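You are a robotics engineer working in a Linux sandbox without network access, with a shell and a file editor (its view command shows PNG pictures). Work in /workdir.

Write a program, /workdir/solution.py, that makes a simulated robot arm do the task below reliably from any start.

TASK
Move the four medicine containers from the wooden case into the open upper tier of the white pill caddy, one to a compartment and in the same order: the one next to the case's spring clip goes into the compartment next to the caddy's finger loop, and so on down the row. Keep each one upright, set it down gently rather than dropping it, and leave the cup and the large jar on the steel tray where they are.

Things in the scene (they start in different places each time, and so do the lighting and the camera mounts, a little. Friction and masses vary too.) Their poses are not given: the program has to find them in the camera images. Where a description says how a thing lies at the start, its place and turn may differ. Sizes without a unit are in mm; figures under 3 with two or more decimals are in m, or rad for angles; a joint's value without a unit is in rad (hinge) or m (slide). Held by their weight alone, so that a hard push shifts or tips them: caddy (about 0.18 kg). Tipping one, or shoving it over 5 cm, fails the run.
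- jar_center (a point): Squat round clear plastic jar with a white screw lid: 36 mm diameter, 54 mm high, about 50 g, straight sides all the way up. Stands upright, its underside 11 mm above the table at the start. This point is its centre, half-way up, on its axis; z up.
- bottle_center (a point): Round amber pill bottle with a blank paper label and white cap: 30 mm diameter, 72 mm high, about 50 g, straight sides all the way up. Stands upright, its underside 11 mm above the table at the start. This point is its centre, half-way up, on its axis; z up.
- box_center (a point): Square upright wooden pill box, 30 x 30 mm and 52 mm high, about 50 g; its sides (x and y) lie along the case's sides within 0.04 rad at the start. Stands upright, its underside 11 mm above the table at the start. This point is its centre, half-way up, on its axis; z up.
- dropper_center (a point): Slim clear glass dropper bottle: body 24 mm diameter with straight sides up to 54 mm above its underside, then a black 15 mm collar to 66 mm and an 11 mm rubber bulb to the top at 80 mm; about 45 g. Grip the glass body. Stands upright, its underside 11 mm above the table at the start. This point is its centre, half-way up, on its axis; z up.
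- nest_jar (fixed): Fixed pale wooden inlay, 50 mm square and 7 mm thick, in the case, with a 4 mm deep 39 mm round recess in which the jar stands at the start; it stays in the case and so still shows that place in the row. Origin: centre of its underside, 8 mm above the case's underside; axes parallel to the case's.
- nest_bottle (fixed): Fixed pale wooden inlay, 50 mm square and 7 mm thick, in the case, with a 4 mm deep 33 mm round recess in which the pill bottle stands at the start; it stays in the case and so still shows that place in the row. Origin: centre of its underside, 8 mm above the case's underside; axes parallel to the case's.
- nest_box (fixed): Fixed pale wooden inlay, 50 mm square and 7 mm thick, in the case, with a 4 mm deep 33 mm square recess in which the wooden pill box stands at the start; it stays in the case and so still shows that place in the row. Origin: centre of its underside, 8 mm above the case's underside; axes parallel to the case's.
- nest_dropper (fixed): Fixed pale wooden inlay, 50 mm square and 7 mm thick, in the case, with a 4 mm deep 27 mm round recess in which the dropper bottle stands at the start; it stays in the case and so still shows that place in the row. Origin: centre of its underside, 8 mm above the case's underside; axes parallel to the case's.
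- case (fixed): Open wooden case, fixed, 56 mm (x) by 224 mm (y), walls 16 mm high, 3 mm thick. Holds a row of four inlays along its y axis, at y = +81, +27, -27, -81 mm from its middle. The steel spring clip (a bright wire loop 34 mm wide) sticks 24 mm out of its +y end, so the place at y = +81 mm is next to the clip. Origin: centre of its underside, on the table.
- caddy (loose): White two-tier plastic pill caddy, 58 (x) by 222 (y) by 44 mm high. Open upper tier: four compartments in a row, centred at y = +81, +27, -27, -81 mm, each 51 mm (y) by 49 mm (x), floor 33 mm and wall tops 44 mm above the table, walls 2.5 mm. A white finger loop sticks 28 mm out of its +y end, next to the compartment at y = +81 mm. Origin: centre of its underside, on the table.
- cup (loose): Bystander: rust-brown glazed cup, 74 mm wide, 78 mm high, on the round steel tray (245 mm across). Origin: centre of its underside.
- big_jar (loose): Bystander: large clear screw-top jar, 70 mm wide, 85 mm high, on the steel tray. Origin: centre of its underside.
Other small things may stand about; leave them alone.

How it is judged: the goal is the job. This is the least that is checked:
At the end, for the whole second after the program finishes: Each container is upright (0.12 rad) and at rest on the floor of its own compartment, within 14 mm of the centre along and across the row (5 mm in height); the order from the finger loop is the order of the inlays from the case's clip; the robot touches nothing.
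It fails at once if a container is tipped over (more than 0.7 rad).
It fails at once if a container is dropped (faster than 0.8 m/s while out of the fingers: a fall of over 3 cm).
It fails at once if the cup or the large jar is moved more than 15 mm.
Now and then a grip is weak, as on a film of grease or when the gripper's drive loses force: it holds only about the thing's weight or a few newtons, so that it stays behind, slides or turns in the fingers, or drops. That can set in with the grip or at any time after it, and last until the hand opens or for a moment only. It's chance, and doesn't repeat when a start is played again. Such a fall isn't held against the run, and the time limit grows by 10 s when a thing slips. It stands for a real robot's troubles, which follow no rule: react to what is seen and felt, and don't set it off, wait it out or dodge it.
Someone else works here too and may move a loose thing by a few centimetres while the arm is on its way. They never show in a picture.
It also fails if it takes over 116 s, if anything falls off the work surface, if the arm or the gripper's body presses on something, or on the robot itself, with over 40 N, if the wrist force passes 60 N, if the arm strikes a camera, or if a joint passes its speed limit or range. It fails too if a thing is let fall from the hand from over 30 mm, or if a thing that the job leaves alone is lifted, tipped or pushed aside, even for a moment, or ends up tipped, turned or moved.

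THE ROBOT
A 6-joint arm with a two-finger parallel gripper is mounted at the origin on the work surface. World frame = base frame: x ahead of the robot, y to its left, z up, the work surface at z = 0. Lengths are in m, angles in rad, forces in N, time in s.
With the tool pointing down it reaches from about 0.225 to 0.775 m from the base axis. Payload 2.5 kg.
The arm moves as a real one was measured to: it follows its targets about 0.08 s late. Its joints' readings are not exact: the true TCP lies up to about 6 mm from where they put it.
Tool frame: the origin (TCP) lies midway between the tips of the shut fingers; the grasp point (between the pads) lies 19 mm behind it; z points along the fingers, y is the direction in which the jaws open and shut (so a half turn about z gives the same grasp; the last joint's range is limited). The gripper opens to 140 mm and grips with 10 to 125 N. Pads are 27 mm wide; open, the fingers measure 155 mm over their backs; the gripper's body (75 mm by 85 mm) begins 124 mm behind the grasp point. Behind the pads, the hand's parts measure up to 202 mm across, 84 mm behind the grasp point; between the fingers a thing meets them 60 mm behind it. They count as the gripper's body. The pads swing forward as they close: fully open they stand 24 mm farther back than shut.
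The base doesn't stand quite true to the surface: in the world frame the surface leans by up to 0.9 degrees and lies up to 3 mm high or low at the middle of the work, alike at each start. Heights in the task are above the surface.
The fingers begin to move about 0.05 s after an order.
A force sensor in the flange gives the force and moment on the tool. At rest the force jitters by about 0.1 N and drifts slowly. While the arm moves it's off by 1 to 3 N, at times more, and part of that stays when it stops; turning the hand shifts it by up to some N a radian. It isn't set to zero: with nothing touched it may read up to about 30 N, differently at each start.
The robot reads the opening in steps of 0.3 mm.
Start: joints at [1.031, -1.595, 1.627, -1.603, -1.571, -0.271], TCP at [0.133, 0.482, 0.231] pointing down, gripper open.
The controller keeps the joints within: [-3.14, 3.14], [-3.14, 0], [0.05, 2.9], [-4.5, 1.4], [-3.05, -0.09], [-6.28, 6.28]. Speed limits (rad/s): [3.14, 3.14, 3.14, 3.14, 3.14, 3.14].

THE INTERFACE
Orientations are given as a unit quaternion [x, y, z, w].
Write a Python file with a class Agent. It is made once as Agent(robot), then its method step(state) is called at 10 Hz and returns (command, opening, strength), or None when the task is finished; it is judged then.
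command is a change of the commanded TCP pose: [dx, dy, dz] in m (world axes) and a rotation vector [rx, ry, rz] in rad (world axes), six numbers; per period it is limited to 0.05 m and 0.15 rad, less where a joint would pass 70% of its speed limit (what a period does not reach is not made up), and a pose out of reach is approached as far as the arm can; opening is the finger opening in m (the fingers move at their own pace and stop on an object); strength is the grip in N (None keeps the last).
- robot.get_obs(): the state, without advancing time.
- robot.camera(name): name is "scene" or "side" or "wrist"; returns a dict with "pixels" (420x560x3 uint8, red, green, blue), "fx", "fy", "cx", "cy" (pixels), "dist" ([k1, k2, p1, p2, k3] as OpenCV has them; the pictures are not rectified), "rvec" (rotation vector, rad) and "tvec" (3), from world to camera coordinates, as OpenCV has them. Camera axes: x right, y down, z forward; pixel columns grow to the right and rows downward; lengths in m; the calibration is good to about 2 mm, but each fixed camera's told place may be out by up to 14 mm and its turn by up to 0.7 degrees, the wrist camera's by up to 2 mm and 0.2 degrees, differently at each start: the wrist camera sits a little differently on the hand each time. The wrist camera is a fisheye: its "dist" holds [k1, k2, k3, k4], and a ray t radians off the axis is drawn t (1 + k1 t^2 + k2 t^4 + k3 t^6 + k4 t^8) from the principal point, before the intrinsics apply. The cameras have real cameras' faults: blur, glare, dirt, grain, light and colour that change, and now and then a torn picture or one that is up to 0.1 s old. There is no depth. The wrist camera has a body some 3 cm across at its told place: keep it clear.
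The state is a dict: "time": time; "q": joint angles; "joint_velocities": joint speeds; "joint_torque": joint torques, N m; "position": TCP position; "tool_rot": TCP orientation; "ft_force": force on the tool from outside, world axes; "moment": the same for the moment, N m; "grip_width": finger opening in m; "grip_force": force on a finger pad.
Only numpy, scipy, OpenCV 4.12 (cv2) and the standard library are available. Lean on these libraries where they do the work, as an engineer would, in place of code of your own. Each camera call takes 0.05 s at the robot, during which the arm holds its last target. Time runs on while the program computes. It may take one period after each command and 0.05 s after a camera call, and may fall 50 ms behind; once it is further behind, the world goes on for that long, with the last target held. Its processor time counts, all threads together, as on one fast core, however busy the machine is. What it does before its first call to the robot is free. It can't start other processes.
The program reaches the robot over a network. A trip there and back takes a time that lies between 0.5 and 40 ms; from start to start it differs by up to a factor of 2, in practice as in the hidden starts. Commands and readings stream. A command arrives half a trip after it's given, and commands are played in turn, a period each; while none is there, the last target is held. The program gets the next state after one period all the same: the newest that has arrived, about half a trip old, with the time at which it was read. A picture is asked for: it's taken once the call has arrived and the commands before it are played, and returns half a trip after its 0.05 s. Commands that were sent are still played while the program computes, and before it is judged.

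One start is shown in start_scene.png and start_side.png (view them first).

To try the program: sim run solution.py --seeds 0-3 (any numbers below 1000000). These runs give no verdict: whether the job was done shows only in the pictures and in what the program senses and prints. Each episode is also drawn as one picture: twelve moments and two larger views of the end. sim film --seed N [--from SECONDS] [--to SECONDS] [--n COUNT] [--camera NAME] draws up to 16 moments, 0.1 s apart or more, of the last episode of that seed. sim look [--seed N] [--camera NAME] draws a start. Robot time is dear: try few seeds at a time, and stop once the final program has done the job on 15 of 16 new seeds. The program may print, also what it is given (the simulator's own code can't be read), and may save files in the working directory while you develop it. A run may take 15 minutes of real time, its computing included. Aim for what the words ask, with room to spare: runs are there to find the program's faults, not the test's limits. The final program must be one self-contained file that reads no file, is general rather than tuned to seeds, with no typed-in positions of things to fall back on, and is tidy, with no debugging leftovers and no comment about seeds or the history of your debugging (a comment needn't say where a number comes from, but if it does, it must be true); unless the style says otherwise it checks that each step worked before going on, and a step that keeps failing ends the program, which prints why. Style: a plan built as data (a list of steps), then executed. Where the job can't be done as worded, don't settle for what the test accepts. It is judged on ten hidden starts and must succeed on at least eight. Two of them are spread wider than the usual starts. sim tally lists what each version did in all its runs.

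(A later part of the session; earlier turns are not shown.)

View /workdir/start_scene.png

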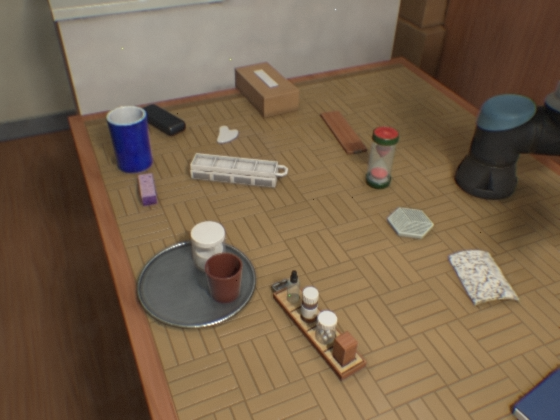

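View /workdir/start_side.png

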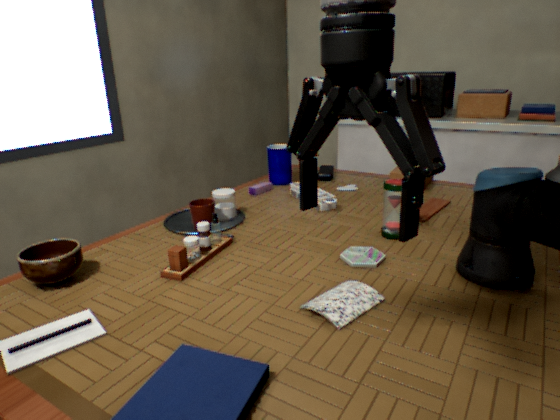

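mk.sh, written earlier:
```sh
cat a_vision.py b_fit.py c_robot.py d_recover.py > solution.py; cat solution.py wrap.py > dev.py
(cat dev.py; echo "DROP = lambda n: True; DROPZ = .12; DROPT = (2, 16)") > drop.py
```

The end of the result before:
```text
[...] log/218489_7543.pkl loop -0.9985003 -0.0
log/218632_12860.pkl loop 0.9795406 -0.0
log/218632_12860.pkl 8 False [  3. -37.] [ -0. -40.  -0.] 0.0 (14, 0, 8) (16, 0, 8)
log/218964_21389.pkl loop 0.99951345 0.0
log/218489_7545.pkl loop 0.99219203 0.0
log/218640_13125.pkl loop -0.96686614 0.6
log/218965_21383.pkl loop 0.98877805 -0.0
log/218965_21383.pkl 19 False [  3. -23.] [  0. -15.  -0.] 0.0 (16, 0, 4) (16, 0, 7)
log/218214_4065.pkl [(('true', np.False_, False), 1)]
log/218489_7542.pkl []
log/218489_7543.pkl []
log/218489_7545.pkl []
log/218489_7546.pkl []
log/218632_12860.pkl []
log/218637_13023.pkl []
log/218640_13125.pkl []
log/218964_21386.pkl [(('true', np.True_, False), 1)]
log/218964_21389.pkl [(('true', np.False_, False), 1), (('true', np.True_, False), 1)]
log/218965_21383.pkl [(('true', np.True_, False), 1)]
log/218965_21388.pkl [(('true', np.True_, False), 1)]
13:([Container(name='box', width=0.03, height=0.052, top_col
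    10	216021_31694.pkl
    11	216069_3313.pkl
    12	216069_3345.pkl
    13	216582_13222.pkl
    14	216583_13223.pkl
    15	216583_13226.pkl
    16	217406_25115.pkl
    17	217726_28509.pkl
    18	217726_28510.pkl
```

```bash
cd /workdir; sed -i '/print("   /d' b_fit.py c_robot.py d_recover.py; sh mk.sh; cat solution.py | sed -n '1,140p'; echo ......; cat c_robot.py d_recover.py
```

```bash
cd /workdir; cat b_fit.py; awk 'length>120' solution.py
```

```text
"""Move four medicine containers from their wooden case into the pill caddy, in the same order.

Everything is found with the wrist camera. The job is a list of steps (PLAN); each step checks
its own result, and one that fails names the steps that put things right.
"""
import collections
import itertools
from dataclasses import dataclass, replace

import cv2
import numpy as np
from scipy import ndimage, signal
from scipy.optimize import least_squares
from scipy.spatial.transform import Rotation

cv2.setNumThreads(1)

# ---------------------------------------------------------------- the things (metres)

SLOT_Y = (0.081, 0.027, -0.027, -0.081)  # from the clip / the finger loop down the row
NEST_FLOOR, CASE_RIM = 0.011, 0.016
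CADDY_FLOOR, CADDY_RIM = 0.033, 0.044
CADDY_WIDTH, CADDY_LENGTH = 0.058, 0.222
GRIP_HEIGHT = 0.020  # fingertips above a held container's underside: clear of the caddy's walls


@dataclass(frozen=True)
class Container:
    name: str
    width: float
    height: float
    top_colour: str    # the colour map in which its top stands out
    top_radius: float
    top_height: float  # height of that patch above the underside
    bands: tuple       # its side from the underside up: (from, to, width, colour map)


JAR = Container("jar", 0.036, 0.054, "white", 0.018, 0.054,
                ((0, 0.042, 0.035, "grey"), (0.042, 0.054, 0.036, "white")))
BOTTLE = Container("bottle", 0.030, 0.072, "white", 0.015, 0.072,
                   ((0, 0.012, 0.030, "red"), (0.012, 0.042, 0.030, "white"),
                    (0.042, 0.057, 0.030, "red"), (0.057, 0.072, 0.030, "white")))
BOX = Container("box", 0.030, 0.052, "red", 0.016, 0.052,
                ((0, 0.040, 0.030, "red"), (0.040, 0.052, 0.030, "red")))
DROPPER = Container("dropper", 0.024, 0.080, "black", 0.007, 0.070,
                    ((0, 0.054, 0.024, "grey"), (0.054, 0.066, 0.015, "black"), (0.066, 0.080, 0.011, "black")))
CONTAINERS = (JAR, BOTTLE, BOX, DROPPER)


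@dataclass(frozen=True)
class Pose:
    """An upright frame: origin and turn about the vertical."""
    x: float
    y: float
    z: float
    yaw: float = 0.0

    def to_world(self, local):
        local = np.asarray(local, float)
        return local @ self.axes().T + self.origin()

    def to_local(self, world):
        return (np.asarray(world, float) - self.origin()) @ self.axes()

    def origin(self):
        return np.array([self.x, self.y, self.z])

    def axes(self):
        c, s = np.cos(self.yaw), np.sin(self.yaw)
        return np.array([[c, -s, 0], [s, c, 0], [0, 0, 1]])

    def shifted(self, dx, dy, dz=0.0):
        return Pose(*self.to_world([dx, dy, dz]), self.yaw)

    def turned(self, angle):
        return replace(self, yaw=wrap(self.yaw + angle))


def wrap(angle):
    return (angle + np.pi) % (2 * np.pi) - np.pi


# ---------------------------------------------------------------- pictures

def edge_directions(layers):
    """Edges in a stack of layers: cosine and sine of twice their angle, scaled by their strength, and that strength."""
    across, down = (cv2.Sobel(layers, -1, *order).reshape(*layers.shape[:2], -1) / 8 for order in ((1, 0), (0, 1)))
    xx, yy, xy = (np.einsum("ijk,ijk->ij", a, b) for a, b in ((across, across), (down, down), (across, down)))
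    return xx - yy, 2 * xy, xx + yy


class View:
    """One wrist picture: its geometry, and colour maps taken relative to the table's colour."""

    def __init__(self, shot, opening):
        self.rotation = Rotation.from_rotvec(np.ravel(shot["rvec"])).as_matrix()
        self.centre = -self.rotation.T @ np.ravel(shot["tvec"])
        self.focal = np.array([shot["fx"], shot["fy"]])
        self.principal = np.array([shot["cx"], shot["cy"]])
        self.dist = np.ravel(shot["dist"])
        log = np.log(cv2.GaussianBlur(shot["pixels"].astype(np.float32), (0, 0), 0.7) + 8)
        log -= np.median(log[:220:4, ::4].reshape(-1, 3), axis=0)
        red, green, blue = cv2.split(log)
        light = (red + green + blue) / 3
        whiteness = np.where(red > -0.03, blue - red, 0)[:220:2, ::2]
        contrast = np.clip(np.percentile(whiteness, 99) / 0.36, 0.4, 1)  # overexposure lowers it
        brightest = np.clip(np.percentile(light[:220:2, ::2], 99), 0.06, 0.4)
        grey = np.clip((blue - red) / (0.3 * contrast), -0.5, 1.3)
        edge_cos, edge_sin, strength = edge_directions(log)
        self.maps = {
            "edge_cos": edge_cos / (strength + 0.04 ** 2),
            "edge_sin": edge_sin / (strength + 0.04 ** 2),
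            "light": light,
            "grey": grey,
            "white": np.clip(grey, 0, 1) * np.clip(light / 0.3 + 1.1 - 1.5 * brightest, 0, 1),
            "red": np.clip((red - green) / 0.14, -0.5, 1.3),
            "black": np.clip(-light / 0.6, -0.3, 1),
            "wood": np.clip(1 - grey, 0, 1),
            "clipped": np.float32(light > np.percentile(light[::4, ::4], 99.7) - 0.04),
            "clear": self._clear_of_hand(light.shape, opening),
        }

    @staticmethod
    def _clear_of_hand(shape, opening):
        """1 where the camera looks past the hand: above the fingertips and between the pads."""
        mask = np.zeros(shape, np.float32)
        if opening < 0.040:  # something may hang from the fingers
            mask[:195] = 1
            return mask
        mask[:220] = 1
        half = 820 * opening
        gap = [(296 - half, 220), (296 + half, 220), (296 + 0.85 * half, 340), (296 - 0.85 * half, 340)]
        return cv2.fillConvexPoly(mask, np.int32(gap), 1)

    def project(self, points):
        rays = (np.asarray(points) - self.centre) @ self.rotation.T
        radius = np.hypot(rays[..., 0], rays[..., 1]) + 1e-12
        angle = np.arctan2(radius, rays[..., 2])
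        drawn = angle * np.polyval([*self.dist[::-1], 1], angle ** 2)
        return rays[..., :2] * (drawn / radius)[..., None] * self.focal + self.principal
......


# ---------------------------------------------------------------- the arm

PERIOD = 0.1
FULL_OPENING = 0.140
GRIP_STRENGTH, FIRM_STRENGTH = 25, 60
CARRY_HEIGHT = 0.160
PIVOT_HEIGHT = 0.026  # where along a fallen container it is gripped, from its underside
CAMERA_AHEAD, CAMERA_ASIDE = 0.069, -0.010  # the wrist camera in the tool frame


class Arm:
    """Motions, as generators of commands. The hand points down; its yaw is that of the tool's x axis."""

    def __init__(self, robot):
        self.robot = robot
        self.state = robot.get_obs()
        self.target = self.measured()
        self.opening, self.strength = FULL_OPENING, GRIP_STRENGTH
        self.holding = False
        self.camera_error = np.zeros(3)  # in the tool frame

    def tool(self):
        return Rotation.from_quat(self.state["tool_rot"]).as_matrix()

    def measured(self):
        x_axis = self.tool()[:, 0]
        return Pose(*self.state["position"], np.arctan2(x_axis[1], x_axis[0]))

    def force(self):
        return np.array(self.state["ft_force"])

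    def empty(self):
        """What the jaws held is gone."""
        return self.holding and self.state["grip_width"] < 0.006

    def weak(self):
        return self.holding and self.state["grip_force"] < 0.6 * GRIP_STRENGTH

    def command(self, shift, rotation):
        if self.weak():
            self.strength = FIRM_STRENGTH
        return np.r_[shift, rotation], self.opening, self.strength

    def nudge(self, shift=(0, 0, 0), turn=0.0):
        self.target = Pose(*(self.target.origin() + shift), self.target.yaw + turn)
        yield self.command(shift, (0, 0, turn))

    def wait(self, periods):
        for _ in range(periods):
            yield from self.nudge()

    def move(self, *goals, speed=0.4, stop=None):
        """Move smoothly along straight legs with rounded corners. Returns False if stop() ended it early."""
        at, legs = self.target, []
        for goal in goals:
            shift, turn = goal.origin() - at.origin(), wrap(goal.yaw - at.yaw)
            bearing = np.arctan2(goal.y, goal.x)
            last_joint = bearing - (at.yaw + turn)
            if abs(last_joint) > 5.3:
                turn += 2 * np.pi * np.sign(last_joint)
            swing = bearing - np.arctan2(at.y, at.x)
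            seconds = max(np.linalg.norm(shift) / speed, abs(turn) / 1.4, abs(swing - turn) / 1.8)
            count = int(seconds / PERIOD) + 1
            legs += [np.r_[shift, turn] / count] * count
            at = replace(goal, yaw=at.yaw + turn)
        ramp = np.hanning(min(len(legs) + 4, 7))[1:-1]
        for part in signal.convolve(np.array(legs), ramp[:, None] / ramp.sum()):
            yield from self.nudge(part[:3], part[3])
            if stop and stop():
                return False
        return True

    def rise(self, height, **how):
        return (yield from self.move(replace(self.target, z=height), **how))

    def settle(self):
        """Come to rest, making up any part of a move that the controller cut. Returns whether it is on target."""
        goal = self.target
        for attempt in range(2):
            yield from self.wait(2)
            here = self.measured()
            lag = wrap(goal.yaw - here.yaw)
            if np.linalg.norm(goal.origin() - here.origin()) < 0.0015 and abs(lag) < 0.015:
                return True
            yield from self.wait(2)
            self.target = replace(self.measured(), yaw=goal.yaw - wrap(goal.yaw - self.measured().yaw))
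            if attempt == 0:
                yield from self.move(goal)
        return False

    def picture(self):
        view = View(self.robot.camera("wrist"), self.state["grip_width"])
        view.centre -= self.tool() @ self.camera_error
        return view

    def look(self):
        yield from self.settle()
        return self.picture()

    def set_jaws(self, opening):
        """Order an opening and wait until the fingers have stopped."""
        self.opening, self.strength, self.holding = opening, GRIP_STRENGTH, False
        yield from self.wait(2)
        for _ in range(10):
            before = self.state["grip_width"]
            yield from self.nudge()
            if abs(self.state["grip_width"] - before) < 0.0005:
                break
        self.holding = opening == 0

    def blocked(self):
        """A stop condition: something pushes the hand up, or what it held is gone."""
        rest = self.force()[2]
        return lambda: self.force()[2] - rest > 7 or self.empty()

    def touch_down(self, height, early=0.0):
        """Lower a held thing until it is felt to stand, expected at this height or up to `early` above it."""
        near = height + early + 0.007
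        if self.empty() or (self.target.z > near and not (yield from self.rise(near, speed=0.08, stop=self.blocked()))):
            return
        yield from self.wait(2)
        rest = self.force()[2]
        while self.target.z > height - 0.005 and self.force()[2] - rest < 2.5 and not self.empty():
            yield from self.nudge((0, 0, -0.001))

    def tilt(self, angle):
        """Turn the hand about its fingertips; a positive angle leans it towards the camera's side."""
        pace = np.hanning(int(abs(angle) / 0.055) + 3)[1:-1]
        for part in pace / pace.sum():
            yield self.command((0, 0, 0), self.target.axes()[:, 1] * angle * part)
        yield from self.wait(1)


# ---------------------------------------------------------------- the job

class StepFailed(Exception):
    """A step's check failed. `remedy` lists the steps to run in its place (default: the step again)."""

    def __init__(self, reason, remedy=None):
        super().__init__(reason)
        self.remedy = remedy


class Lost(StepFailed):
    """The container is not where the remaining steps for it assume: they are dropped, and it is looked for."""

    def __init__(self, reason, slot):
        super().__init__(reason, [("find", slot)])


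def transfer(slot):
    return [(action, slot) for action in ("grip", "carry", "set_down", "check")]


PLAN = [("survey",), ("inspect_caddy",), ("inspect_case",),
        *transfer(0), *transfer(1), *transfer(2), *transfer(3),
        ("check_all",)]
MAX_FAILURES = 5  # of one step
TABLE = Grid(Pose(0.53, 0, 0), 0.30, 0.52, 0.003)


def slot_of(row, slot, floor):
    return row.shifted(0, SLOT_Y[slot], floor)


def hand_over(row, slot, height):
    """The hand above a place in a row, its jaws across the row and its camera towards the middle."""
    return slot_of(row, slot, height).turned(-np.sign(SLOT_Y[slot]) * np.pi / 2)


class Agent:
    def __init__(self, robot):
        self.arm = Arm(robot)
        self.case = self.caddy = self.order = None
        self.clutter = None     # the cells of TABLE taken by things that are to be left alone
        self.strays = {}        # slot -> where its container stands, if that is not its nest
        self.placed = set()     # the slots whose containers are in the caddy
        self.as_gripped = None  # how the held container looked when it was gripped
        self.attempt = 0
        self.commands = self.execute(PLAN)

    def step(self, state):
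        self.arm.state = state
        return next(self.commands, None)

    def report(self, text):
        print(f"{self.arm.state['time']:5.1f} s: {text}")

    def execute(self, plan):
        """Run the steps in turn. A step may return further steps, which are run next."""
        queue, failures = list(plan), collections.Counter()
        while queue:
            step = queue.pop(0)
            self.attempt = failures[step]
            try:
                queue[:0] = (yield from getattr(self, step[0])(*step[1:])) or []
            except StepFailed as failure:
                failures[step] += 1
                self.report(f"{' '.join(map(str, step))} failed: {failure}")
                if failures[step] >= MAX_FAILURES:
                    self.report("giving up, as this step keeps failing")
                    return
                if isinstance(failure, Lost):
                    queue = [later for later in queue if later[1:] != failure.remedy[0][1:]]
                queue[:0] = failure.remedy or [step]
        self.report("done: all four containers stand in the caddy")

    # ---- finding the case and the caddy

    def rows(self, margin):
        """The cells of TABLE under the case and the caddy."""
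        return within_row(self.case, TABLE.points, margin) | within_row(self.caddy, TABLE.points, margin)

    def sweep(self):
        """Three pictures that cover the work area, with the open pads' offset in each."""
        arm, views, offsets = self.arm, [], []
        arm.opening = FULL_OPENING
        for y in np.array([0.22, 0.0, -0.22]) * np.copysign(1 + 0.2 * self.attempt, arm.target.y):
            yield from arm.move(Pose(0.49 + 0.04 * (self.attempt % 2), y, 0.30), speed=0.45)
            views.append((yield from arm.look()))
            offsets.append(pad_offset(views[-1], arm.state["position"], arm.tool(), arm.state["grip_width"]))
        return views, offsets

    def survey(self):
        views, offsets = yield from self.sweep()
< truncated lines 369-401 >
... " + ", ".join(c.name for c in self.order))

    def follow_caddy(self, view):
        self.caddy = track_caddy(view, self.caddy) or locate_caddy(view, self.caddy, KNOWN_HEIGHT) or self.caddy

    def refind_caddy(self, slot):
        """Look along the row for the caddy; the hand may be holding something."""
        arm = self.arm
        lookout = hand_over(self.caddy, slot, CARRY_HEIGHT + 0.02 * (1 + self.attempt))
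        yield from arm.move(replace(arm.target, z=lookout.z), lookout.shifted(abs(SLOT_Y[slot]) - 0.045, 0))
        view = yield from arm.look()
        pose = track_caddy(view, self.caddy) or locate_caddy(view, self.caddy, KNOWN_HEIGHT)
        if pose is None:
            raise StepFailed("the caddy is not clear")
        self.caddy = pose

    # ---- moving one container

    def grip(self, slot):
        arm = self.arm
        arm.opening = self.order[slot].width + 0.024
        place = self.strays.get(slot) or hand_over(self.case, slot, NEST_FLOOR)
        if abs(wrap(place.yaw - hand_over(self.caddy, slot, 0).yaw)) > np.pi / 2:
            place = place.turned(np.pi)  # less to turn while carrying
        yield from arm.move(replace(place, z=self.case.z + CARRY_HEIGHT), place.shifted(0, 0, 0.105))
        view = yield from arm.look()
        if slot not in self.strays:
            case, sides, ends, partitions = fit_edges(view, self.case, CASE_EDGES, (0.006, 0.003), KNOWN_HEIGHT)
            if sides >= 10 and ends + partitions >= 3:
                place = replace(slot_of(case, slot, NEST_FLOOR), yaw=place.yaw)
            elif self.attempt == 0:  # later attempts may rely on the inspection: the case is fixed
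                raise StepFailed("the case's edges are not clear")
        feel = self.order[slot].height - GRIP_HEIGHT + 0.006 if slot in self.strays else 0.0
        yield from self.close_on(slot, place.shifted(0, 0, GRIP_HEIGHT), feel)
        self.as_gripped = appearance(arm.picture(), arm.target.to_world(held_surface(self.order[slot]))[None])[0]

    def close_on(self, slot, hand, feel=0.0):
        """Come down around a container, slowly for the last `feel` metres, and grip it."""
        arm, container, opening = self.arm, self.order[slot], self.arm.opening
        blocked = arm.blocked()
        free = yield from arm.move(replace(hand, z=arm.target.z), hand.shifted(0, 0, feel), speed=0.12, stop=blocked)
        if free and feel:
            free = yield from arm.move(hand, speed=0.02, stop=blocked)
        if not free:
            failure = Lost("the fingers met something on the way down", slot)
        elif not (yield from arm.settle()):
            failure = StepFailed("the place is out of reach")
        else:
            yield from arm.set_jaws(0)
            width = arm.state["grip_width"]
            twin = {JAR: BOTTLE, BOTTLE: JAR}.get(container)  # these two look alike from above
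            if twin and abs(width - twin.width) < 0.002 and not (self.strays or self.order.index(twin) < slot):
                self.order = tuple({container: twin, twin: container}.get(c, c) for c in self.order)
            if abs(width - self.order[slot].width) < 0.004:
                return
            failure = Lost(f"the jaws shut to {width * 1000:.0f} mm, which is not the {container.name}'s width", slot)
            yield from arm.set_jaws(opening)
        yield from arm.rise(self.case.z + CARRY_HEIGHT, speed=0.2)
        raise failure

    def carry(self, slot):
        arm, container, start = self.arm, self.order[slot], self.arm.target
        goal = hand_over(self.caddy, slot, CARRY_HEIGHT)

        def failing():
            """It is gone, or the grip weakens while it can still be put straight back."""
            return arm.empty() or (arm.weak() and np.hypot(arm.target.x - start.x, arm.target.y - start.y) < 0.002)

        if (yield from arm.move(replace(start, z=goal.z), goal, speed=0.3, stop=failing)):
            return
        if not arm.empty():
            yield from arm.move(replace(start, z=min(arm.target.z, start.z + 0.05)), speed=0.3, stop=arm.blocked())
            slide = measure_slide((yield from arm.look()), arm.target, container, self.as_gripped)
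            yield from arm.touch_down(start.z, early=slide + 0.005)
        yield from self.ensure_held(slot)
        yield from self.let_go(container)
        raise StepFailed(f"the grip weakened, so the {container.name} was put back", [("grip", slot), ("carry", slot)])

    def aim(self, slot):
        """Measure the caddy and the held container's slide, over a few pictures if need be. Returns the slide."""
        arm = self.arm
        for _ in range(3):
            view = yield from arm.look()
            yield from self.ensure_held(slot)
            caddy = track_caddy(view, self.caddy)
            if caddy:
                self.caddy = caddy
                return measure_slide(view, arm.target, self.order[slot], self.as_gripped)
        raise StepFailed("the caddy is not seen where it was", [("refind_caddy", slot), ("set_down", slot)])

    def set_down(self, slot):
        arm, container = self.arm, self.order[slot]
        above = hand_over(self.caddy, slot, CARRY_HEIGHT)
        if np.linalg.norm(above.origin() - arm.target.origin()) > 0.002:
            yield from arm.move(above)
        slide = yield from self.aim(slot)
        low = hand_over(self.caddy, slot, CADDY_RIM + 0.014 + GRIP_HEIGHT + slide)
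        free = yield from arm.move(low, speed=0.25, stop=arm.blocked())
        if free and self.attempt == 0:  # a last look, in case the caddy was moved during the descent
            slide = max(slide, (yield from self.aim(slot)))
        goal = hand_over(self.caddy, slot, CADDY_FLOOR + GRIP_HEIGHT)
        if free:
            yield from arm.move(replace(goal, z=arm.target.z))
            yield from arm.touch_down(goal.z, early=max(slide, 0.002))
        yield from self.ensure_held(slot)
        if arm.target.z > goal.z + max(slide, 0) + 0.0075:
            yield from arm.rise(above.z, speed=0.2)
            raise StepFailed(f"the {container.name} met something above the compartment's floor")
        yield from self.let_go(container)

    def ensure_held(self, slot):
        if self.arm.empty():
            yield from self.let_go(self.order[slot])
            raise Lost(f"the {self.order[slot].name} slipped from the fingers", slot)

    def let_go(self, container):
        yield from self.arm.set_jaws(container.width + 0.020)
        yield from self.arm.rise(self.caddy.z + CARRY_HEIGHT, speed=0.3)

    def confirmed(self, view, slot):
        """Seen in its compartment; where glare hides its white lid, the felt set-down has to do."""
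        container, place = self.order[slot], slot_of(self.caddy, slot, CADDY_FLOOR)
        return (standing_in_caddy(view, container, place) > 0.35
                or (container.top_colour == "white" and washed_out(view, place)))

    def check(self, slot):
        for _ in range(3):
            if self.confirmed((yield from self.arm.look()), slot):
                self.report(f"the {self.order[slot].name} stands in compartment {slot + 1}")
                self.placed.add(slot)
                return
        raise Lost(f"the {self.order[slot].name} is not seen in its compartment", slot)

    def check_all(self):
        view = yield from self.overlook(self.caddy)
        self.follow_caddy(view)
        missing = [self.order[slot].name for slot in range(4) if not self.confirmed(view, slot)]
        if missing:
            raise StepFailed("not seen in place: " + ", ".join(missing))

    # ---- getting a lost container back

    def ground(self, x, y, lying):
        """The place on the table, the case or the caddy on which a thing at (x, y) would rest."""
        point = [x, y, 0]
        if within_row(self.caddy, point, 0):
            return Pose(x, y, self.caddy.z + (CADDY_RIM - 0.002 if lying else CADDY_FLOOR))
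        if within_row(self.case, point, 0):
            return Pose(x, y, self.case.z + (CASE_RIM if lying else NEST_FLOOR))
        nearness = [1 / np.hypot(x - row.x, y - row.y) for row in (self.case, self.caddy)]
        return Pose(x, y, np.average([self.case.z, self.caddy.z], weights=nearness))

    def room(self, points, taken):
        """The distance from each point to the nearest of the taken cells of TABLE."""
        distance = ndimage.distance_transform_edt(~taken) * TABLE.step
        return ndimage.map_coordinates(distance, np.moveaxis(TABLE.cells(points), -1, 0), order=1)

    def near_others(self, slot, points):
        """Which points are close to the places of the other three containers."""
        places = [slot_of(self.caddy if other in self.placed else self.case, other, 0)
                  for other in range(4) if other != slot]
        return np.any([np.hypot(points[..., 0] - p.x, points[..., 1] - p.y) < 0.025 for p in places], axis=0)

    def find(self, slot):
        """Look for a container: first below the hand, then at the likeliest spots on the whole table."""
        arm, container = self.arm, self.order[slot]
        self.placed.discard(slot)
        steps = yield from self.examine(slot, arm.target.origin())
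        if steps:
            return steps
        views, _ = yield from self.sweep()
        allowed = ~ndimage.binary_dilation(self.clutter, iterations=4) & ~self.near_others(slot, TABLE.points)
        lying, _ = match_container(views, TABLE, container, True, np.radians(np.arange(0, 360, 20)))
        standing, _ = match_container(views, TABLE, container, False, [0.0])
        for cell in peaks(np.maximum(lying, 0.7 * standing) * allowed, 4, 21):
            steps = yield from self.examine(slot, TABLE.world(cell))
            if steps:
                return steps
        raise StepFailed(f"the {container.name} is nowhere to be seen")

    def examine(self, slot, spot):
        """Look straight down on a spot. If the container is there, return the steps that it needs."""
        arm, container = self.arm, self.order[slot]
        arm.opening = FULL_OPENING
        x, y = spot[:2]
        for last in (False, True):
            yield from arm.move(Pose(x, y, CARRY_HEIGHT + 0.01, arm.target.yaw).shifted(-CAMERA_AHEAD, -CAMERA_ASIDE))
            view = yield from arm.look()
            standing_score, standing = locate_container(view, self.ground(x, y, False), container, False, 0.02)
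            lying_score, lying = locate_container(view, self.ground(x, y, True), container, True, 0.04)
            off_nest = np.linalg.norm(standing.origin() - slot_of(self.case, slot, NEST_FLOOR).origin())
            if off_nest < 0.005 and standing_score > max(0.7, lying_score - 0.25):
                self.report(f"the {container.name} stands in its nest")
                self.strays.pop(slot, None)
                return transfer(slot)
            if last or lying_score < max(0.8, standing_score - 0.3) or np.hypot(lying.x - x, lying.y - y) < 0.015:
                break
            x, y = lying.x, lying.y
        if lying_score > max(1.0, standing_score) and not self.near_others(slot, lying.origin()):
            self.report(f"the {container.name} lies on its side")
            self.strays[slot] = replace(self.ground(lying.x, lying.y, True), yaw=lying.yaw)
            return [("stand_up", slot), ("find", slot)]
        if within_row(self.caddy, [x, y, 0], 0.02):
            self.follow_caddy(view)
            if standing_in_caddy(view, container, slot_of(self.caddy, slot, CADDY_FLOOR)) > 0.45:
                return [("check", slot)]
        if standing_score > 1.15 and not self.near_others(slot, standing.origin()):
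            self.report(f"the {container.name} stands upright")
            self.strays[slot] = self.roomiest_grip(standing, container)
            return transfer(slot)
        return None

    def roomiest_grip(self, standing, container):
        """The pose of an upright container, turned so that the jaws keep farthest from other things."""
        row = min((self.case, self.caddy), key=lambda r: np.hypot(r.x - standing.x, r.y - standing.y))
        first = standing if container is BOX else replace(standing, yaw=row.yaw)
        return max((first, first.turned(np.pi / 2)), key=lambda pose: self.room(
            pose.to_world([[0, -0.04, 0], [0, 0.04, 0]]), self.clutter | self.rows(0)).min())

    def clear_spot(self):
        """The place on the table with the most room to lean the hand both ways, x across the arm."""
        spots = [Pose(r * np.cos(a), r * np.sin(a), 0, a + np.pi / 2)
                 for r in np.arange(0.40, 0.61, 0.02) for a in np.arange(-0.7, 0.71, 0.05)]
        swept = np.array([spot.to_world([[d, 0, 0] for d in (-0.08, 0, 0.08)]) for spot in spots])
        room = self.room(swept, self.clutter | self.rows(0.005)).min(axis=1)
        if room.max() < 0.06:
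            raise StepFailed("there is no room to stand it up")
        spot = spots[int(np.argmax(room))]
        return replace(self.ground(spot.x, spot.y, False), yaw=spot.yaw)

    def stand_up(self, slot):
        """Lay a fallen container on a clear spot, grip it there with the hand leaning over, and swing it upright."""
        arm, container = self.arm, self.order[slot]
        loose = container.width + 0.010
        pivot = self.strays[slot].shifted(PIVOT_HEIGHT - container.height / 2, 0)
        fingers = pivot.to_world([[0, side * (container.width / 2 + 0.012), 0] for side in (-1, 1)])
        if self.room(fingers, self.clutter).min() < 0.005:
            raise StepFailed(f"the {container.name} lies against something that is to be left alone")
        spot = self.clear_spot()
        if abs(wrap(spot.yaw - pivot.yaw)) > np.pi / 2:
            spot = spot.turned(np.pi)
        arm.opening = container.width + 0.018
        yield from arm.move(replace(pivot, z=CARRY_HEIGHT), pivot.shifted(0, 0, 0.105))
        yield from self.close_on(slot, pivot.shifted(0, 0, 0.005), feel=container.width)
        yield from arm.move(replace(pivot, z=CARRY_HEIGHT), replace(spot, z=CARRY_HEIGHT), spot.shifted(0, 0, 0.035),
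                            speed=0.3, stop=arm.empty)
        yield from self.ensure_held(slot)
        yield from arm.settle()
        yield from arm.touch_down(spot.z + 0.005, early=0.008)
        yield from arm.set_jaws(loose)
        yield from arm.touch_down(spot.z - 0.002, early=0.001)  # the fingertips feel for the table
        table = arm.target.z + 0.001
        yield from arm.rise(table + 0.014)
        yield from arm.tilt(np.pi / 4)
        yield from arm.set_jaws(0)
        yield from arm.rise(table + 0.050, speed=0.1)
        yield from arm.tilt(-np.pi / 2)
        if not arm.empty():
            yield from arm.touch_down(table + PIVOT_HEIGHT - 0.002, early=0.004)
            yield from arm.set_jaws(loose + 0.010)
        yield from arm.rise(table + 0.110, speed=0.15)
        yield from arm.tilt(np.pi / 4)
        yield from self.ensure_held(slot)
        yield from arm.rise(self.case.z + CARRY_HEIGHT)
```

```text


@dataclass(frozen=True)
class Edge:
    """A short piece of a visible line on a model: a step down along its normal, or a stripe."""
    point: tuple
    normal: tuple
    colour: str
    sign: int = 1
    stripe: float = 0.0  # the stripe's width; 0 for a step


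def row_edges(sides, ends, dividers):
    """Edges along both long sides, both ends and across the three partitions of a row of four."""
    edges = []
    for s in (-1, 1):
        for x, z, *look in sides:
            edges += [Edge((s * x, y, z), (s, 0, 0), *look) for y in np.linspace(-0.099, 0.099, 12)]
        for y, z, *look in ends:
            edges += [Edge((x, s * y, z), (0, s, 0), *look) for x in (-0.022, -0.011, 0, 0.011, 0.022)]
    z, *look = dividers
    return edges + [Edge((x, y, z), (0, 1, 0), *look)
                    for y in (-0.054, 0, 0.054) for x in (-0.019, -0.007, 0.007, 0.019)]


CASE_EDGES = row_edges(sides=[(0.025, 0.0155, "light"), (0.0265, 0.016, "red", 1, 0.003)],
                       ends=[(0.1075, 0.015, "light", -1, 0.003)],
                       dividers=(0.015, "light", -1, 0.004))
CADDY_EDGES = row_edges(sides=[(0.0278, CADDY_RIM, "white")],
                        ends=[(0.110, CADDY_RIM, "white")],
                        dividers=(CADDY_RIM, "light", 1, 0.003))
CADDY_SIDES = [edge for edge in CADDY_EDGES if edge.normal[0]]


KNOWN_HEIGHT = 0.0001  # the doubt left in a height that has been measured before


def find_edges(view, pose, edges, reach):
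    """For each edge, the strongest match within reach along its normal: (world points, usable)."""
    step, side = 0.0005, 0.002
    count = round(reach / step)
    offsets = np.arange(-count - 8, count + 9) * step
    points = pose.to_world([e.point for e in edges])
    normals = np.array([e.normal for e in edges]) @ pose.axes().T
    along = np.cross(normals, [0, 0, 1])
    patch = (points[:, None, None] + normals[:, None, None] * offsets[:, None, None]
             + along[:, None, None] * np.linspace(-0.004, 0.004, 5)[:, None])
    names = sorted({e.colour for e in edges}) + ["clear"]
    profiles = dict(zip(names, (m.mean(axis=2) for m in view.sample(patch, *names))))
    shift, usable = np.zeros(len(edges)), np.zeros(len(edges), bool)
    for i, edge in enumerate(edges):
        profile = edge.sign * profiles[edge.colour][i]

        def at(distance):
            return np.interp(offsets[8:-8] + distance, offsets, profile)

        if edge.stripe:
            flank = edge.stripe / 2 + side / 2
            response = (at(-edge.stripe / 4) + at(edge.stripe / 4) - at(-flank) - at(flank)) / 2
        else:
            response = at(-side / 2) - at(side / 2)
        k = int(np.argmax(response))
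        if 0 < k < 2 * count and response[k] > (0.03 if edge.colour == "light" else 0.06) and profiles["clear"][i, k + 2:k + 15].min() > 0.99:
            low, top, high = response[k - 1:k + 2]
            shift[i] = (k - count + 0.5 * (high - low) / (2 * top - low - high + 1e-9)) * step
            usable[i] = True
    return points + normals * shift[:, None], usable


def fit_edges(view, pose, edges, reaches, height_doubt):
    """Refine a pose against its edges: (pose, how many match along the sides, at the ends and at the partitions)."""
    model = np.array([e.point for e in edges])
    normals = np.array([e.normal for e in edges])
    prior_z = pose.z
    for reach in reaches:
        found, usable = find_edges(view, pose, edges, reach)
        rays = found - view.centre

        def misses(values):
            trial = Pose(*values)
            on_plane = view.centre + rays * ((trial.z + model[:, 2] - view.centre[2]) / rays[:, 2])[:, None]
            return np.sum((trial.to_local(on_plane) - model) * normals, axis=1)

        start = np.array([pose.x, pose.y, pose.z, pose.yaw])
        pose = Pose(*least_squares(
            lambda v: np.r_[misses(v)[usable], 0.0005 * (v[2] - prior_z) / height_doubt, 0.01 * (v - start)[:2]],
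            start, loss="cauchy", f_scale=max(reach / 6, 0.0007), x_scale=[1, 1, 3, 10], max_nfev=20).x)
    good = usable & (np.abs(misses([pose.x, pose.y, pose.z, pose.yaw])) < 0.0012)
    side, outer = normals[:, 0] != 0, np.abs(model[:, 1]) > 0.1
    return pose, int(np.sum(good & side)), int(np.sum(good & outer)), int(np.sum(good & ~side & ~outer))


def mark_contrast(view, pose, colour, mark, ground):
    """How much the points of a mark stand out from the ground beside them; nan if out of view."""
    (on, on_clear), (off, off_clear) = (view.sample(pose.to_world(p), colour, "clear") for p in (mark, ground))
    if on_clear.mean() < 0.7 or off_clear.mean() < 0.5:
        return np.nan
    return on[on_clear > 0.5].mean() - np.median(off[off_clear > 0.5])


def marked_end(view, pose, *mark):
    """Positive if the mark is at the +y end of the row, negative if it is at the other."""
    return mark_contrast(view, pose, *mark) - mark_contrast(view, pose.turned(np.pi), *mark)


CLIP = ("grey",
        [(x, y, 0.012) for x in (-0.016, 0.016) for y in (0.120, 0.125, 0.130)]
        + [(x, 0.134, 0.012) for x in np.linspace(-0.015, 0.015, 7)],
        [(x, y, 0.012) for x in (-0.027, 0.027) for y in (0.120, 0.127, 0.134)]
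        + [(x, 0.144, 0.012) for x in np.linspace(-0.02, 0.02, 5)])
LOOP = ("white",
        [(0.019 * np.cos(a), 0.117 + 0.019 * np.sin(a), 0.038) for a in np.linspace(0, np.pi, 13)],
        [(r * np.cos(a), 0.118 + r * np.sin(a), 0.038) for r in (0.007, 0.029) for a in np.linspace(0, np.pi, 7)])


def pad_offset(view, tcp, tool, opening):
    """How far, in the tool frame, the wide-open pads appear from where the camera's told place puts them."""
    offsets = np.arange(-0.007, 0.007, 0.0002)

    def edge(starts, direction):
        lines = np.array(starts)[:, None] + np.outer(offsets, direction)
        profile = view.sample(tcp + lines @ tool.T, "light")[0].mean(axis=0)
        return offsets[np.argmax(ndimage.gaussian_filter1d(profile, 3, order=1))] * np.array(direction)

    found = []
    for side in (-1, 1):
        tip = [(0.0128, side * (opening / 2 + y), -0.024) for y in np.linspace(0.001, 0.005, 5)]
        face = [(-0.0135, side * opening / 2, z) for z in np.linspace(-0.045, -0.030, 6)]
        found.append(edge(tip, (1, 0, 0)) + edge(face, (0, -side, 0)))
    return np.mean(found, axis=0)


def locate_case(view, guess):
    """The case near a guess, +y towards its clip, and the containers from the clip on; None if it is not clear."""
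    score, rough, order = search_case([view], Grid(guess, 0.07, 0.19, 0.0012))
    if score < 0.2:
        return None
    pitch = SLOT_Y[0] - SLOT_Y[1]
    options = [(rough, order)]
    if order[0] is BOX:  # wood on wood is the weakest cue: the box may be at the other end
        options.append((rough.shifted(0, -pitch), order[1:] + order[:1]))
    if order[-1] is BOX:
        options.append((rough.shifted(0, pitch), order[-1:] + order[:-1]))
    best, best_score = None, 0
    for pose, row in options:
        pose, sides, ends, partitions = fit_edges(view, pose, CASE_EDGES, (0.008, 0.004, 0.002), 0.01)
        clip = marked_end(view, pose, *CLIP)
        score = abs(clip) + (sides + ends + partitions) / 40
        if sides >= 16 and partitions >= 5 and abs(clip) > 0.25 and score > best_score:
            best, best_score = (pose, row) if clip > 0 else (pose.turned(np.pi), row[::-1]), score
    return best


def shift_along_rims(view, pose):
    """The shift along its row at which the caddy's length best covers the two white rims that are seen."""
    ys = np.arange(-110, 111) * 0.002
    points = [[(side * x, y, CADDY_RIM) for y in ys] for x in (0.0262, 0.032) for side in (-1, 1)]
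    white, clear = view.sample(pose.to_world(points), "white", "clear")
    seen = clear.min(axis=0) > 0.99
    contrast = (white[:2].mean(axis=0) - white[2:].mean(axis=0)) * seen
    votes = (contrast - 0.25 * np.percentile(contrast, 90)) * seen
    cover = np.convolve(votes, np.ones(111), "same")
    return ys[np.argmax(cover - np.abs(ys) * cover.max() * 0.2)]  # in doubt, the smaller shift


def locate_caddy(view, guess, height_doubt):
    """The caddy's pose within some 10 cm of a guess, or None if its edges are not clearly seen."""
    _, pose = search_caddy([view], Grid(guess, 0.11, 0.19, 0.002), np.radians(np.arange(-30, 31, 3)))
    if pose is None:
        return None
    pose = fit_edges(view, pose, CADDY_SIDES, (0.009, 0.004), KNOWN_HEIGHT)[0]
    pose = pose.shifted(0, shift_along_rims(view, pose))
    pose, sides, ends, partitions = fit_edges(view, pose, CADDY_EDGES, (0.007, 0.003), height_doubt)
    ends += 4 * (mark_contrast(view, pose, *LOOP) > 0.4)  # a container may hide the wall at this end
    return pose if sides >= 8 and ends >= 2 and ends + partitions >= 5 else None


def track_caddy(view, known):
    """The caddy's pose, refined; None if it is not within a few millimetres of where it was."""
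    pose, sides, *across = fit_edges(view, known, CADDY_EDGES, (0.007, 0.003), KNOWN_HEIGHT)
    if sides < 6 or sum(across) < 3 or abs(shift_along_rims(view, pose)) > 0.007:
        return None
    # A shifted caddy still matches some of the edges, so no pose around this one may fit clearly better.
    shifts = [(0, dy) for dy in (0.012, 0.024, 0.036)] + [(dx, 0) for dx in (0.010, 0.021)]
    for shift in np.concatenate([shifts, np.negative(shifts)]):
        rival, *matches = fit_edges(view, pose.shifted(*shift), CADDY_EDGES, (0.007,), KNOWN_HEIGHT)
        if sum(matches) >= sides + sum(across) + 3 and 0.004 < np.linalg.norm(rival.origin() - pose.origin()) < 0.05:
            return None
    return pose


def outline_score(view, points, tangents):
    """How well edges in the picture run along an outline (the last axis but one), from -1 to 1."""
    direction = view.project(points + 1e-4 * tangents) - view.project(points)
    angle = 2 * np.arctan2(direction[..., 0], -direction[..., 1])
    cosine, sine = view.sample(points, "edge_cos", "edge_sin")
    return np.mean(cosine * np.cos(angle) + sine * np.sin(angle), axis=-1)


def standing_in_caddy(view, container, place):
    """How clearly the top of the upright container is seen within 11 mm of a place on the caddy's floor."""
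    grid = Grid(place, 0.011, 0.011, 0.0007)
    half, up = container.width / 2, np.array([0, 0, 1])
    if container is DROPPER:
        wider = Grid(place, 0.031, 0.031, 0.001)
        return top_score([view], wider, container, 0)[20:-20, 20:-20].max()
    if container is BOX:
        outward = np.repeat([place.turned(k * np.pi / 2).axes()[:, 0] for k in range(4)], 9, axis=0)
        rim = half * outward + np.tile(np.linspace(-0.011, 0.011, 9), 4)[:, None] * np.cross(outward, up)
    else:  # only the lid's diagonal arcs, which the compartment's straight edges cannot mimic
        angles = place.yaw + np.add.outer(np.arange(1, 8, 2) * np.pi / 4, np.linspace(-0.4, 0.4, 9)).ravel()
        outward = np.column_stack([np.cos(angles), np.sin(angles), 0 * angles])
        rim = half * outward
    tops = grid.points[:, :, None] + container.height * up
    score = outline_score(view, tops + rim, np.cross(outward, up))
    if container is BOX:
        score *= view.sample(tops + 0.7 * rim, "wood")[0].mean(axis=-1)
    return score.max()


def held_surface(container):
    """Points on the side of a held container that the wrist camera sees, in the hand's frame."""
    half = container.width / 2
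    y, part = np.meshgrid(np.linspace(-0.7, 0.7, 15) * half, np.linspace(0, 1, 40))
    depth = half + 0 * y if container is BOX else np.sqrt(half ** 2 - y ** 2)
    front = np.stack([depth, y, part * container.top_height - 0.002], axis=-1)[::2]
    rear = container.top_radius if container is DROPPER else depth
    top = np.stack([(1 - 2 * part) * (rear + 0.002), y, 0 * y + container.top_height], axis=-1)
    return np.concatenate([front, top]).reshape(-1, 3) - [0, 0, GRIP_HEIGHT]


def appearance(view, points):
    """The edge pattern at sets of points (the last axis but one), scaled to unit length."""
    pattern = np.concatenate(view.sample(points, "edge_cos", "edge_sin"), axis=-1)
    return pattern / (np.linalg.norm(pattern, axis=-1, keepdims=True) + 1e-9)


def measure_slide(view, hand, container, as_gripped):
    """How far a held container has slid down the pads since it looked `as_gripped`."""
    slides = np.arange(-0.003, container.height - GRIP_HEIGHT, 0.001)
    points = hand.to_world(held_surface(container)) - slides[:, None, None] * [0, 0, 1]
    likeness = appearance(view, points) @ as_gripped
    return slides[np.argmax(likeness - 3 * np.abs(slides))]  # in doubt, the smaller slide


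def covered_cells(views, grid):
    """The cells of a grid on which anything but the bare table is seen, or that are out of view."""
    (grey, seen), (red, _), (black, _) = (grid.mosaic(views, name, 0.005) for name in ("grey", "red", "black"))
    covered = cv2.GaussianBlur(np.maximum.reduce([np.abs(grey), red, 0.5 * black]), (0, 0), 1) > 0.55
    return (seen == 0) | ndimage.binary_fill_holes(ndimage.binary_closing(covered, iterations=2))


def within_row(row, points, margin):
    """Which points lie over the case or the caddy, clip or loop included."""
    local = np.abs(row.to_local(points))
    return (local[..., 0] < CADDY_WIDTH / 2 + margin) & (local[..., 1] < CADDY_LENGTH / 2 + 2 * margin)


def plan_view(container, lying, heading, step):
    """A container as seen from above: (colour map, mask) for each of its patches."""
    size = int((container.height / 2 + 0.010) / step)
    x, y = np.mgrid[-size:size + 1, -size:size + 1] * step
    along, across = x * np.cos(heading) + y * np.sin(heading), y * np.cos(heading) - x * np.sin(heading)
    if lying:
        along = along + container.height / 2
        depths = [(colour, np.minimum.reduce([along - low, high - along, width / 2 - np.abs(across)]))
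                  for low, high, width, colour in container.bands]
    elif container is BOX:
        depths = [("red", container.width / 2 - np.maximum(np.abs(along), np.abs(across)))]
    else:
        depths = [(container.top_colour, container.top_radius - np.hypot(x, y))]
    return [(colour, np.clip(depth / step + 0.5, 0, 1).astype(np.float32)) for colour, depth in depths]


def match_container(views, grid, container, lying, headings):
    """For each cell, how well a container on the grid's plane fits with its middle there, and at which heading."""
    height = (0.9 if container is BOX else 0.6) * container.width if lying else container.top_height
    maps = {name: grid.mosaic(views, name, height)[0] for name in ("light", "grey", "white", "red", "black")}
    layers = cv2.GaussianBlur(np.dstack([maps["light"], 0.3 * maps["grey"], 0.15 * maps["red"]]), (0, 0), 0.6)
    *directions, strength = edge_directions(layers)
    directions = [d / (strength + (30 * grid.step) ** 2) for d in directions]
    ring = cv2.getStructuringElement(cv2.MORPH_ELLIPSE, (2 * round(0.005 / grid.step) + 1,) * 2)
    scores = []
    for heading in headings:
        patches = plan_view(container, lying, heading - grid.pose.yaw, grid.step)
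        *kernels, weight = edge_directions(np.dstack([mask for _, mask in patches]))
        score = sum(cv2.filter2D(d, -1, k / weight.sum()) for d, k in zip(directions, kernels))
        colours = {colour for colour, _ in patches}
        for colour in colours:
            inside = sum(mask for c, mask in patches if c == colour)
            around = np.clip(cv2.dilate(inside, ring) - inside, 0, 1)
            if colour == "grey":  # clear walls are compared with the ground only
                around *= 1 - sum(mask for _, mask in patches)
            contrast = cv2.filter2D(maps[colour], -1, inside / inside.sum() - around / around.sum())
            score += np.minimum(contrast, 0.7) / len(colours)
        scores.append(score)
    return np.max(scores, axis=0), np.asarray(headings)[np.argmax(scores, axis=0)]


def locate_container(view, place, container, lying, reach):
    """A loose container within reach of a place on its floor: (score, pose of its middle, x towards its top)."""
    turns = np.radians(np.arange(0, 360, 12) if lying else np.arange(0, 90, 12) if container is BOX else [0])
    for step in (0.0015, 0.001):
        grid = Grid(place, reach + container.height / 2 + 0.01, reach + container.height / 2 + 0.01, step)
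        score, heading = match_container([view], grid, container, lying, turns)
        score[np.abs(place.to_local(grid.points)).max(axis=-1) > reach] = -1
        cell = np.unravel_index(np.argmax(score), score.shape)
        place, reach = Pose(*grid.world(cell), heading[cell]), 0.006
        turns = heading[cell] + np.radians(np.add.outer([0, 180] if container is BOX else [0], [-6, -3, 0, 3, 6])).ravel()
    return score[cell], place


def washed_out(view, place):
    """Whether a compartment is so overexposed that a white lid would not show in it."""
    return view.sample(Grid(place, 0.02, 0.02, 0.002).points + [0, 0, 0.05], "clipped")[0].mean() > 0.4
        if 0 < k < 2 * count and response[k] > (0.03 if edge.colour == "light" else 0.06) and profiles["clear"][i, k + 2:k + 15].min() > 0.99:
        turns = heading[cell] + np.radians(np.add.outer([0, 180] if container is BOX else [0], [-6, -3, 0, 3, 6])).ravel()
```

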